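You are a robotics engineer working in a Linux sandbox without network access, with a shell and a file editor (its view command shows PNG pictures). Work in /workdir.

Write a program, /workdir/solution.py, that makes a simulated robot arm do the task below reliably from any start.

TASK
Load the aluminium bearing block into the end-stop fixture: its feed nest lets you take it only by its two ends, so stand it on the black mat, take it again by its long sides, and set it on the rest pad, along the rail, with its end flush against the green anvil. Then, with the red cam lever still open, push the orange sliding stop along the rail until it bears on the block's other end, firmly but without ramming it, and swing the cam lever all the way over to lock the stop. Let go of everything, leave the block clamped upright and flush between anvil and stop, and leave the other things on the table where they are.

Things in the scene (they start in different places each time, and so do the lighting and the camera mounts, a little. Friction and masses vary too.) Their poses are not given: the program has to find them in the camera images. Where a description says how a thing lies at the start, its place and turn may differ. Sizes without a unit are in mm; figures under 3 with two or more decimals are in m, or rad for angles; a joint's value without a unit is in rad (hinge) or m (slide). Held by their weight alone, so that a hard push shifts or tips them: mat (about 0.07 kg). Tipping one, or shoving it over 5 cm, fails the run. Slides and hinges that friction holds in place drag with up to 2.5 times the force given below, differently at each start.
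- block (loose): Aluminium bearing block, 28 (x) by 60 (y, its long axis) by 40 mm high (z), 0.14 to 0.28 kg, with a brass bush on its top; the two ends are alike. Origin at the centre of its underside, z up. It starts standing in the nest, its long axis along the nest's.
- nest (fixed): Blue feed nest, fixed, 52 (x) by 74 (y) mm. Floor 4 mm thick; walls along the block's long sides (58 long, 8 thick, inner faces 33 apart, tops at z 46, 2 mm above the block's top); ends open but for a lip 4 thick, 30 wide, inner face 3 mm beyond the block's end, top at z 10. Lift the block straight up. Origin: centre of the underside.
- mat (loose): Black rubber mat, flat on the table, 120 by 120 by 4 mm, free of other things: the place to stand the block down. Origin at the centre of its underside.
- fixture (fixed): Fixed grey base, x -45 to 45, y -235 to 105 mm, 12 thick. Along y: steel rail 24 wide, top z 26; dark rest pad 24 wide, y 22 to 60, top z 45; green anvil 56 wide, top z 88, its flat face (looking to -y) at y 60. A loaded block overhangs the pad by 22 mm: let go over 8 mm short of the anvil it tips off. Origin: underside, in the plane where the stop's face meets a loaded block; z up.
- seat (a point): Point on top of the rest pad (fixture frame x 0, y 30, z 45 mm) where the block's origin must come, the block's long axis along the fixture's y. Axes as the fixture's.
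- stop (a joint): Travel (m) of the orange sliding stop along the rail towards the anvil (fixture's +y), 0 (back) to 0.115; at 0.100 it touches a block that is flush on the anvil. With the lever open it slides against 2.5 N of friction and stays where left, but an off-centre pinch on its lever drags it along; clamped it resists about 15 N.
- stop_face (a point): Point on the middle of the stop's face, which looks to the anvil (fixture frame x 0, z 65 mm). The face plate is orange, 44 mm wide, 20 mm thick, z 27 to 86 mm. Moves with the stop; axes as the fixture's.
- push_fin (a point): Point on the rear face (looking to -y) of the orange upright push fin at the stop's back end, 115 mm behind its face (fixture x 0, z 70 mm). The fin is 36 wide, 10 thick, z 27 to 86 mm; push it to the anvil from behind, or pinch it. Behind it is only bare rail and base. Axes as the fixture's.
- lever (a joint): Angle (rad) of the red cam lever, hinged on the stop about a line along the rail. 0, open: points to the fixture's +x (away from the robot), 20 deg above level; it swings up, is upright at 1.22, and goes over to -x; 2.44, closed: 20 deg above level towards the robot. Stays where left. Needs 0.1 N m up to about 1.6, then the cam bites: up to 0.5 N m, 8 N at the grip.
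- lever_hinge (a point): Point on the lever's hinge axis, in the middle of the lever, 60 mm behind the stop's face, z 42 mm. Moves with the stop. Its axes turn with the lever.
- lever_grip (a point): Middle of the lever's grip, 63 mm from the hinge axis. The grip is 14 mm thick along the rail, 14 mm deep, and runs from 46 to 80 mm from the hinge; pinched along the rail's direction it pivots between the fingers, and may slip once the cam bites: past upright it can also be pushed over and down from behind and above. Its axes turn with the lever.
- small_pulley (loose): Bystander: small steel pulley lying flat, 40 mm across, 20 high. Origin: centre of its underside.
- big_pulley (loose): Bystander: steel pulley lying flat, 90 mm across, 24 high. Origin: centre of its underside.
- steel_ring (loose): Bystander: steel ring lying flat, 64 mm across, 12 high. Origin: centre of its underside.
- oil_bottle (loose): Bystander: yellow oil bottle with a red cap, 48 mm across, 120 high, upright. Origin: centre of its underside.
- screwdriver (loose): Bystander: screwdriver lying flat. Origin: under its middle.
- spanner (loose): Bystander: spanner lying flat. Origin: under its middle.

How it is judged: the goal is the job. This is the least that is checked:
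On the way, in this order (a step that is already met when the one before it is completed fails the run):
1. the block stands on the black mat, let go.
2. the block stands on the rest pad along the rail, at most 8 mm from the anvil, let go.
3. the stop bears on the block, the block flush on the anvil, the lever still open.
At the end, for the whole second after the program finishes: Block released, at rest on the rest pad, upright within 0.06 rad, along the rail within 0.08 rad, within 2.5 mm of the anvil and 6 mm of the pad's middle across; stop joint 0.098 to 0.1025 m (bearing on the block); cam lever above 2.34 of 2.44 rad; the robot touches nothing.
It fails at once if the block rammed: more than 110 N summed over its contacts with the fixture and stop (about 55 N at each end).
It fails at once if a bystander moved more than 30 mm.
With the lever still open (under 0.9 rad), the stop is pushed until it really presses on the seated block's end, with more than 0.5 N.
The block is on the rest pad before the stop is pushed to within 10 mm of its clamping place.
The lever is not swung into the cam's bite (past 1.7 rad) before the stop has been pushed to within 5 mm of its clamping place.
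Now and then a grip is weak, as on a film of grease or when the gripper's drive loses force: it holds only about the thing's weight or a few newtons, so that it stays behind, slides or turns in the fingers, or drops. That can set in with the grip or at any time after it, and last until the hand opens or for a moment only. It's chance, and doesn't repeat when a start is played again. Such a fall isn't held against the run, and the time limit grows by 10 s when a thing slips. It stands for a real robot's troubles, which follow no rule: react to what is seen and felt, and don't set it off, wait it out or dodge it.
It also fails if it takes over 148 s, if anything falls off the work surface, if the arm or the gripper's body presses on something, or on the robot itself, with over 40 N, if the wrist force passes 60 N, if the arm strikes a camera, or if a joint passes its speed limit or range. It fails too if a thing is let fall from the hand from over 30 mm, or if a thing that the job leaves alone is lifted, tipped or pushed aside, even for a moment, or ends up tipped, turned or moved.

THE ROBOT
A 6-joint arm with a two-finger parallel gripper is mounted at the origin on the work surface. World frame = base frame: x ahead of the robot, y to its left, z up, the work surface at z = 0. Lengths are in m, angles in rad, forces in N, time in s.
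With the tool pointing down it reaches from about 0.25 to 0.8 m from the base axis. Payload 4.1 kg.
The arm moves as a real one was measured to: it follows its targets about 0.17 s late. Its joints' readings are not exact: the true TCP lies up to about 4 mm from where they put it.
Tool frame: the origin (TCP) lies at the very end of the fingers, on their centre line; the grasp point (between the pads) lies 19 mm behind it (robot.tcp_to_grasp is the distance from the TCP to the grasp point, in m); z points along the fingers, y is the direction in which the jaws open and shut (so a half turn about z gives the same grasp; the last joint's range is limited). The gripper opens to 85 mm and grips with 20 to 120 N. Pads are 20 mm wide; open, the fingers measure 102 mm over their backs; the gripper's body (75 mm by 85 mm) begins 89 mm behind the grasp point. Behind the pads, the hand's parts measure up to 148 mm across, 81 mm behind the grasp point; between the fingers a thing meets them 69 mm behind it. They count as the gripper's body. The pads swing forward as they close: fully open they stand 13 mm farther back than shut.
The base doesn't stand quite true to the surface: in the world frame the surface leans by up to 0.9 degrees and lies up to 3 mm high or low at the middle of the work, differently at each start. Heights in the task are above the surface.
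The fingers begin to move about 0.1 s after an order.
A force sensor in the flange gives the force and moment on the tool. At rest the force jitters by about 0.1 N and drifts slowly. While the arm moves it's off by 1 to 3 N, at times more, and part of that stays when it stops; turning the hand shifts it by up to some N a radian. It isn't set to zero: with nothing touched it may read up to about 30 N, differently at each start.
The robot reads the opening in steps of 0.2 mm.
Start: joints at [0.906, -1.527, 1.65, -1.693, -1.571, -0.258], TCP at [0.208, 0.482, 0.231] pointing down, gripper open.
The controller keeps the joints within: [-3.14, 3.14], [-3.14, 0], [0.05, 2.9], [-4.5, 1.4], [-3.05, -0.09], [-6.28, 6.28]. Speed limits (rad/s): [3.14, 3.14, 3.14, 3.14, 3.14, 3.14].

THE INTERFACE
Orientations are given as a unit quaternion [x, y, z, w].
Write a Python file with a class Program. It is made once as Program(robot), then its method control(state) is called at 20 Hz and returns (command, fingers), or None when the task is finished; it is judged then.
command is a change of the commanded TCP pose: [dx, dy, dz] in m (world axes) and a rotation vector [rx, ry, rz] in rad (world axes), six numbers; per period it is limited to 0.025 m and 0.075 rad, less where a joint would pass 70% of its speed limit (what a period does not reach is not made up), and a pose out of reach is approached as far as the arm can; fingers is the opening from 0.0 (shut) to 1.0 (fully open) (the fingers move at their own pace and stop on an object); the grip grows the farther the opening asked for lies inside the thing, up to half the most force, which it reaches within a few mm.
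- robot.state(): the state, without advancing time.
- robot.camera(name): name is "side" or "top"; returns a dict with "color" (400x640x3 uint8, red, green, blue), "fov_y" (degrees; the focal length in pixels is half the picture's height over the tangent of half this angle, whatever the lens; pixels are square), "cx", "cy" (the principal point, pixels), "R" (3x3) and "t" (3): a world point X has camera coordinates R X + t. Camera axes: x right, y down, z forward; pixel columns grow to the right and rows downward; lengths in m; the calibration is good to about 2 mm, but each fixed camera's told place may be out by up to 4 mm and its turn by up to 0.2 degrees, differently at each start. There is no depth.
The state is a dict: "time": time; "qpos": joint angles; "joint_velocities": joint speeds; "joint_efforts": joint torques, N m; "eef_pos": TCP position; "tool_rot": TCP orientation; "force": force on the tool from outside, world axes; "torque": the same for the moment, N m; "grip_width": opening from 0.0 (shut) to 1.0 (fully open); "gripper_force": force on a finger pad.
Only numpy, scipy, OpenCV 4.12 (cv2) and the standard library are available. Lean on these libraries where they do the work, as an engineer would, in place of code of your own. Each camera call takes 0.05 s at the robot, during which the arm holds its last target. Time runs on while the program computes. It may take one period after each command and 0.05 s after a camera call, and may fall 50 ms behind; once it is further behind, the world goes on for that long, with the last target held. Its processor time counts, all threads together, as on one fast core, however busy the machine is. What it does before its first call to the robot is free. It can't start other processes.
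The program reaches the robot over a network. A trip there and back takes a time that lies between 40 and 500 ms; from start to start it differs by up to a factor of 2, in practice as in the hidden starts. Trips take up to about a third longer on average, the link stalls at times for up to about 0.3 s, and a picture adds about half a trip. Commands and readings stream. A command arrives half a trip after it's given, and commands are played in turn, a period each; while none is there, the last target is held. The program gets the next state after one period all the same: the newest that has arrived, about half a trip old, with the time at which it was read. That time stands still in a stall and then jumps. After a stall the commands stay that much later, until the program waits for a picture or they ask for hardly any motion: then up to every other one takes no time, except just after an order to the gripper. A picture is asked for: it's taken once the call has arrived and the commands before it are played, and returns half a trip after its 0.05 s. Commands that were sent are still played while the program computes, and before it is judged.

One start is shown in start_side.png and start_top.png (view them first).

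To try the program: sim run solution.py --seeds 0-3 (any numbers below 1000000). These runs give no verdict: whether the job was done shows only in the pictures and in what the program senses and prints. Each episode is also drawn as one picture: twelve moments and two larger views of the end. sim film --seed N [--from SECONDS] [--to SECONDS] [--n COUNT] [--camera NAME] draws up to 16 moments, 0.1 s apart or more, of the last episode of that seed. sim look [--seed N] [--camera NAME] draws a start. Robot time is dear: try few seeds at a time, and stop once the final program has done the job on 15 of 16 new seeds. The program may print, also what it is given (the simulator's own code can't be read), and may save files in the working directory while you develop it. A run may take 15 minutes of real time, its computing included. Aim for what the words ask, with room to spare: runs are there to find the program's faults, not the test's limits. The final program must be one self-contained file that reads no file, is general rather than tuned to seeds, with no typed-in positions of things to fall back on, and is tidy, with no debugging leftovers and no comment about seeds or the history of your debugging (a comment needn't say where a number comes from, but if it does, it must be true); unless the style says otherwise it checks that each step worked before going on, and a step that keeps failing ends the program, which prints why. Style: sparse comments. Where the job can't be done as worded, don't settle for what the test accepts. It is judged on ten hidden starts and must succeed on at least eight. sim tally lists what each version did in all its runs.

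View /workdir/start_side.png

View /workdir/start_top.png

```bash
cd /workdir; ls -la; sim --help; sim run --help; sim look --help; sim film --help; nproc; python3 -V
```

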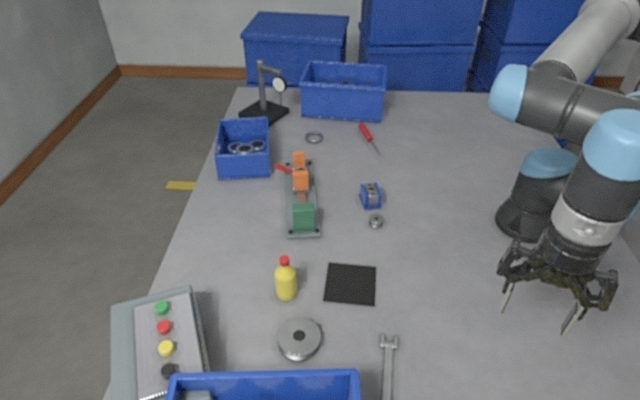

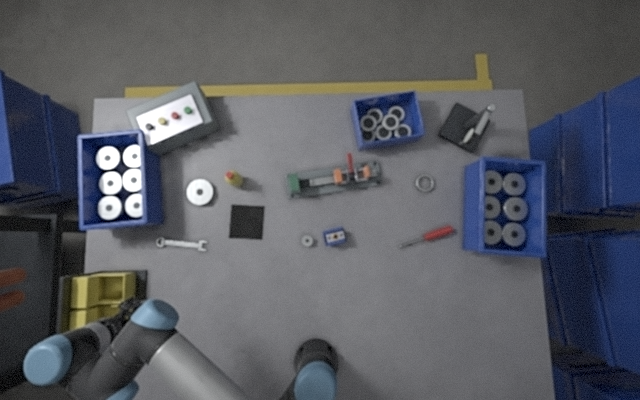

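```text
total 712
drwxr-xr-x  3 agent agent   4096 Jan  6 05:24 .
drwxr-xr-x 23 root  root    4096 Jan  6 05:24 ..
drwxr-xr-x  2 agent agent   4096 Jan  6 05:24 pics
-rw-r--r--  1 agent agent 329201 Jan  1  1970 start_side.png
-rw-r--r--  1 agent agent 383923 Jan  1  1970 start_top.png
usage: sim [-h] {run,look,film,tally} ...

positional arguments:
  {run,look,film,tally}

options:
  -h, --help            show this help message and exit
usage: sim run [-h] [--seeds SEEDS] [--film] program

positional arguments:
  program

options:
  -h, --help     show this help message and exit
  --seeds SEEDS
  --film
usage: sim look [-h] [--seed SEED] [--camera CAMERA]

options:
  -h, --help       show this help message and exit
  --seed SEED
  --camera CAMERA
usage: sim film [-h] [--seed SEED] [--from START] [--to STOP] [--n N]
                [--camera CAMERA]

options:
  -h, --help       show this help message and exit
  --seed SEED
  --from START
  --to STOP
  --n N
  --camera CAMERA
4
Python 3.13.15
```

```bash
cd /workdir; mkdir -p data; cat > cap.py <<'E'
import numpy as np, pickle, time, os
class Program:
    def __init__(s, robot):
        s.r=robot
    def control(s, st):
        d={'st':st}
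        print(st, s.r.tcp_to_grasp, [a for a in dir(s.r) if not a.startswith('_')])
        for n in ('top','side'):
            d[n]=[s.r.camera(n) for i in range(4)]
            print({k:v for k,v in d[n][0].items() if k!='color'}, s.r.state()['time'])
        k=len(os.listdir('/workdir/data'))
        pickle.dump(d,open('/workdir/data/c_%d.pkl'%time.time_ns(),'wb'))
        return None
E
sim run cap.py --seeds 0-1; ls data pics
```

```text
seed 0: ran (5.71 s)
  peaks (forces smoothed over 0.04 s; joint_speed as a share of its limit): {'wrist_N': 0.03, 'joint_speed': 0.0}
  printed:
    {'time': 0.0, 'qpos': array([ 0.905892, -1.527096,  1.649604, -1.6932  , -1.5708  , -0.258108]), 'joint_velocities': array([ 1.10524759e-04, -1.40839232e-04,  2.15130596e-05, -1.14265665e-03,
            1.32341364e-04, -8.30723106e-05]), 'joint_efforts': array([-3.07500705e-02, -2.52601269e+01, -2.29184419e+01, -2.51247830e+00,
           -1.81700297e-03,  4.27427708e-03]), 'eef_pos': array([0.20772504, 0.48214139, 0.23115472]), 'tool_rot': array([ 8.35364929e-01,  5.49695764e-01, -4.88665917e-05,  1.83425559e-05]), 'force': array([ 2.78057679,  5.17424547, -8.65601497]), 'torque': array([ 0.12192173, -0.16113315, -0.05628737]), 'gripper_force': 0.0, 'grip_width': 1.0005386416861828} 0.0188 ['PlanningError', 'camera', 'state', 'tcp_to_grasp']
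    {'fov_y': 60.03715205975306, 'cx': 313.8158513853151, 'cy': 194.21480982673344, 'R': array([[-0.0059025 , -0.99996217, -0.00638898],
           [-0.9897907 ,  0.00675209, -0.1423685 ],
           [ 0.14240625,  0.00548342, -0.98979311]]), 't': array([0.00259086, 0.56990177, 1.17135168])} 2.0333
    {'fov_y': 49.32976459256244, 'cx': 319.60373000879866, 'cy': 199.95058199827454, 'R': array([[-0.99709084, -0.07476466,  0.0148356 ],
           [-0.05886039,  0.63158467, -0.77306938],
           [ 0.04842833, -0.77169363, -0.63414797]]), 't': array([0.56413422, 0.09323204, 1.16539354])} 4.25
seed 1: ran (5.42 s)
  peaks (forces smoothed over 0.04 s; joint_speed as a share of its limit): {'wrist_N': 0.03, 'joint_speed': 0.0}
  printed:
    {'time': 0.0, 'qpos': array([ 0.905904, -1.527096,  1.649604, -1.6932  , -1.5708  , -0.258096]), 'joint_velocities': array([-2.77688282e-05,  3.18174822e-04, -1.75501672e-04, -9.33224395e-04,
            1.34299909e-03,  1.39106035e-04]), 'joint_efforts': array([-3.68008812e-01, -2.46731251e+01, -2.29756245e+01, -2.53571650e+00,
            2.98999227e-03,  9.83626878e-03]), 'eef_pos': array([0.20771925, 0.48214388, 0.23115472]), 'tool_rot': array([ 8.35364929e-01,  5.49695764e-01, -4.88663716e-05,  1.83431423e-05]), 'force': array([ 0.7235577 , -5.05398335, -2.23534127]), 'torque': array([-0.04615572,  0.02601196, -0.06095608]), 'gripper_force': 0.0, 'grip_width': 1.0005386416861828} 0.0188 ['PlanningError', 'camera', 'state', 'tcp_to_grasp']
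    {'fov_y': 60.03715205975306, 'cx': 313.8158513853151, 'cy': 194.21480982673344, 'R': array([[-2.03883753e-02, -9.99792082e-01, -3.27384941e-04],
           [-9.90256502e-01,  2.02390353e-02, -1.37776782e-01],
           [ 1.37754762e-01, -2.48484968e-03, -9.90463251e-01]]), 't': array([0.02171387, 0.56664132, 1.19654683])} 1.8917
    {'fov_y': 49.32976459256244, 'cx': 319.60373000879866, 'cy': 199.95058199827454, 'R': array([[-0.99898993, -0.04464173, -0.00512188],
           [-0.02433145,  0.6332419 , -0.77357137],
           [ 0.03777695, -0.77266539, -0.63368848]]), 't': array([0.56452911, 0.064468  , 1.19127116])} 3.9667
2 run
data:
c_1799213195796328570.pkl
c_1799213195928754134.pkl

pics:
```

```bash
cd /workdir; mv data/c_*570.pkl data/s0.pkl; mv data/c_*134.pkl data/s1.pkl; cat > v.py <<'E'
import pickle,cv2,numpy as np
for s in (0,1):
    d=pickle.load(open(f'data/s{s}.pkl','rb'))
    print(d['top'][0]['t'])
    for n,(x0,y0,x1,y1) in (('top',(200,120,440,270)),('side',(220,130,460,320))):
        a=np.mean([c['color'] for c in d[n]],0)
        print(np.std([c['color'] for c in d[n]],0).mean())
        im=cv2.resize(a[y0:y1,x0:x1].astype(np.uint8),None,fx=6,fy=6,interpolation=cv2.INTER_CUBIC)
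        cv2.imwrite(f'pics/z{s}{n}.png',im[...,::-1])
E
python3 v.py; sim look --seed 2; sim tally
```

View /workdir/pics/z0top.png

View /workdir/pics/z0side.png

```text
[0.02171387 0.56664132 1.19654683]
2.4034021804457164
1.378064778887292
[0.00259086 0.56990177 1.17135168]
2.4737500138915607
1.43708122745011
picture: /workdir/pics/look_1.png
version 1, cap.py: 2 runs, on seeds 0-1; peak wrist force 0 N, highest fall 0 mm, largest shift of a thing to be left alone 0 mm
The program as it stands hasn't run.
```

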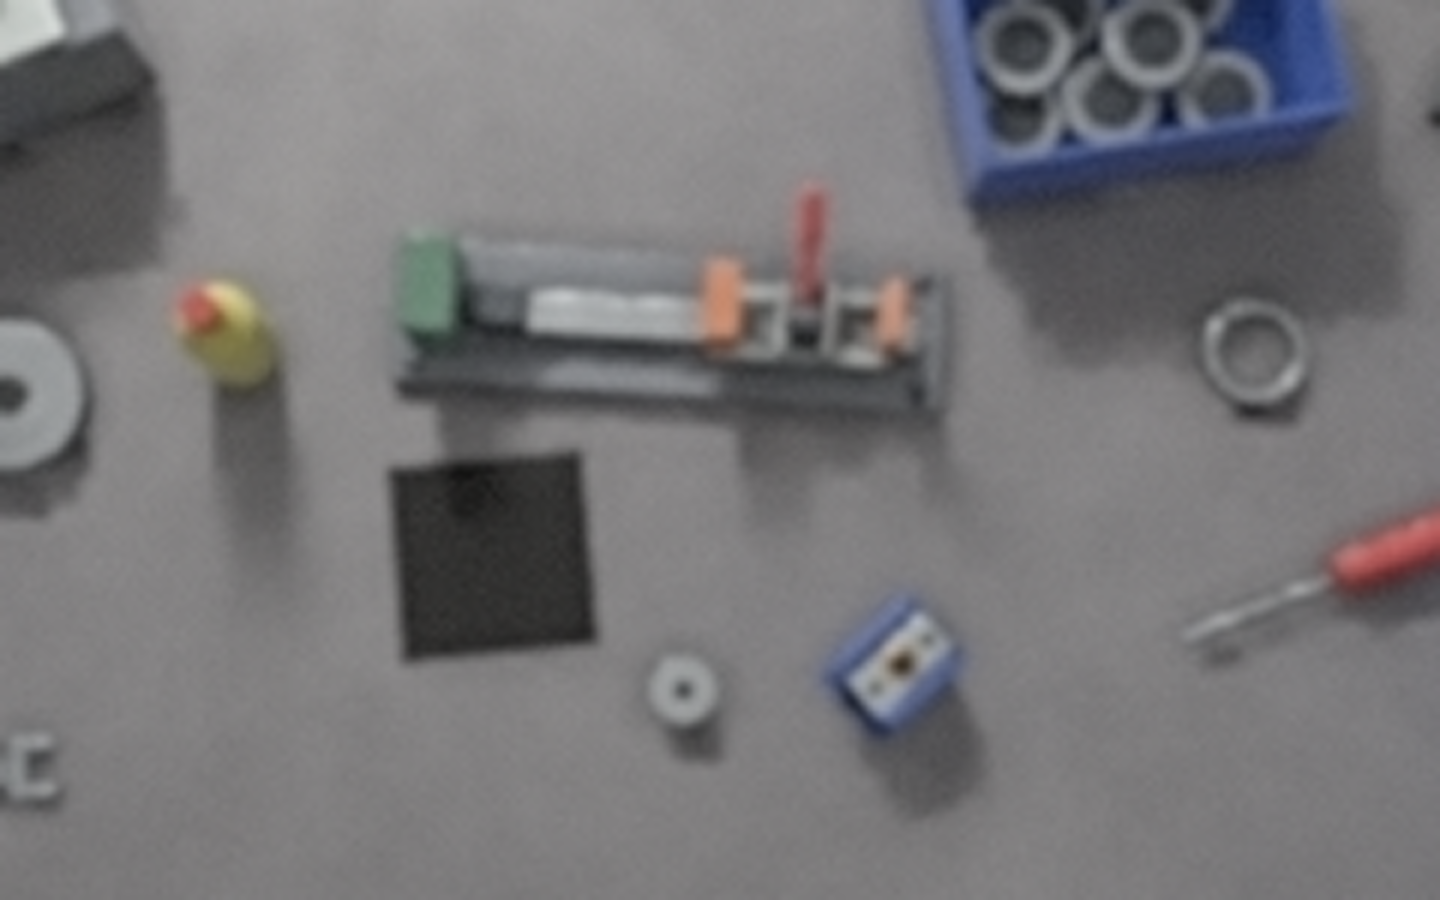

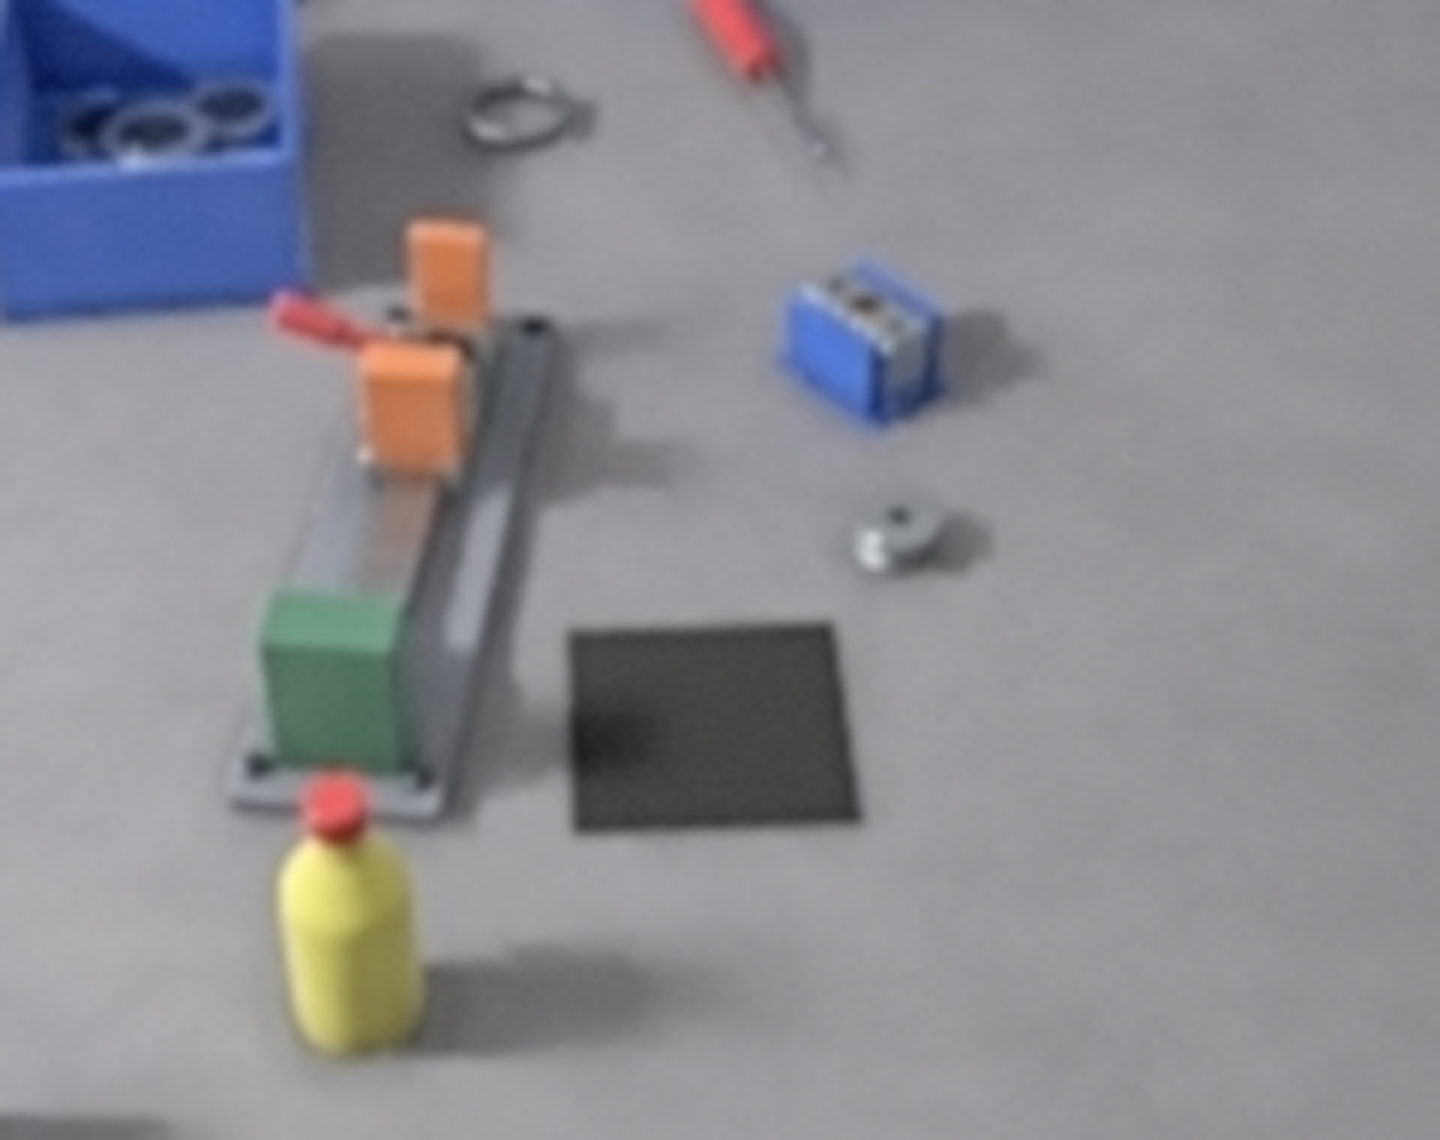

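```bash
cd /workdir; mv data/s0.pkl data/t; mv data/s1.pkl data/s0.pkl; mv data/t data/s1.pkl; cat > cap.py <<'E'
import numpy as np, pickle, time, os
class Program:
    def __init__(s, robot):
        s.r=robot
    def control(s, st):
        d={'st':st}
        for n in ('top','side'):
            d[n]=[s.r.camera(n) for i in range(2)]
        f='/workdir/data/c_%d.pkl'%time.time_ns()
        pickle.dump(d,open(f,'wb')); print(f, s.r.state()['time'])
        return None
E
sim run cap.py --seeds 2-13 > o.txt; awk '/^seed/{s=$2; sub(":","",s)} /data\/c_/{print "mv",$1,"data/s" s ".pkl # " $2}' o.txt | tee mv.sh; sh mv.sh
cat > v.py <<'E'
import pickle,cv2,numpy as np
for n,(x0,y0,x1,y1) in (('top',(170,100,470,290)),('side',(190,110,490,340))):
    ims=[]
    for s in range(2,14):
        d=pickle.load(open(f'data/s{s}.pkl','rb'))
        a=np.mean([c['color'] for c in d[n]],0)
        ims.append(cv2.resize(a[y0:y1,x0:x1].astype(np.uint8),None,fx=2,fy=2,interpolation=cv2.INTER_CUBIC))
    cv2.imwrite(f'pics/all{n}.png',np.vstack([np.hstack(ims[i:i+3]) for i in range(0,12,3)])[...,::-1])
E
python3 v.py
```

View /workdir/pics/alltop.png

View /workdir/pics/allside.png

View /workdir/pics/look_1.png

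```text
mv /workdir/data/c_1799213229627417106.pkl data/s2.pkl # 1.925
mv /workdir/data/c_1799213231234508662.pkl data/s3.pkl # 2.5083
mv /workdir/data/c_1799213231462232788.pkl data/s4.pkl # 3.0333
mv /workdir/data/c_1799213230984072846.pkl data/s5.pkl # 1.9833
mv /workdir/data/c_1799213237477451581.pkl data/s6.pkl # 2.8667
mv /workdir/data/c_1799213237485555550.pkl data/s7.pkl # 2.225
mv /workdir/data/c_1799213237368457286.pkl data/s8.pkl # 1.825
mv /workdir/data/c_1799213238986083906.pkl data/s9.pkl # 2.3417
mv /workdir/data/c_1799213245144380600.pkl data/s10.pkl # 3.0667
mv /workdir/data/c_1799213245288753796.pkl data/s11.pkl # 2.4583
mv /workdir/data/c_1799213244152889361.pkl data/s12.pkl # 2.3667
mv /workdir/data/c_1799213245748270617.pkl data/s13.pkl # 1.8333
```

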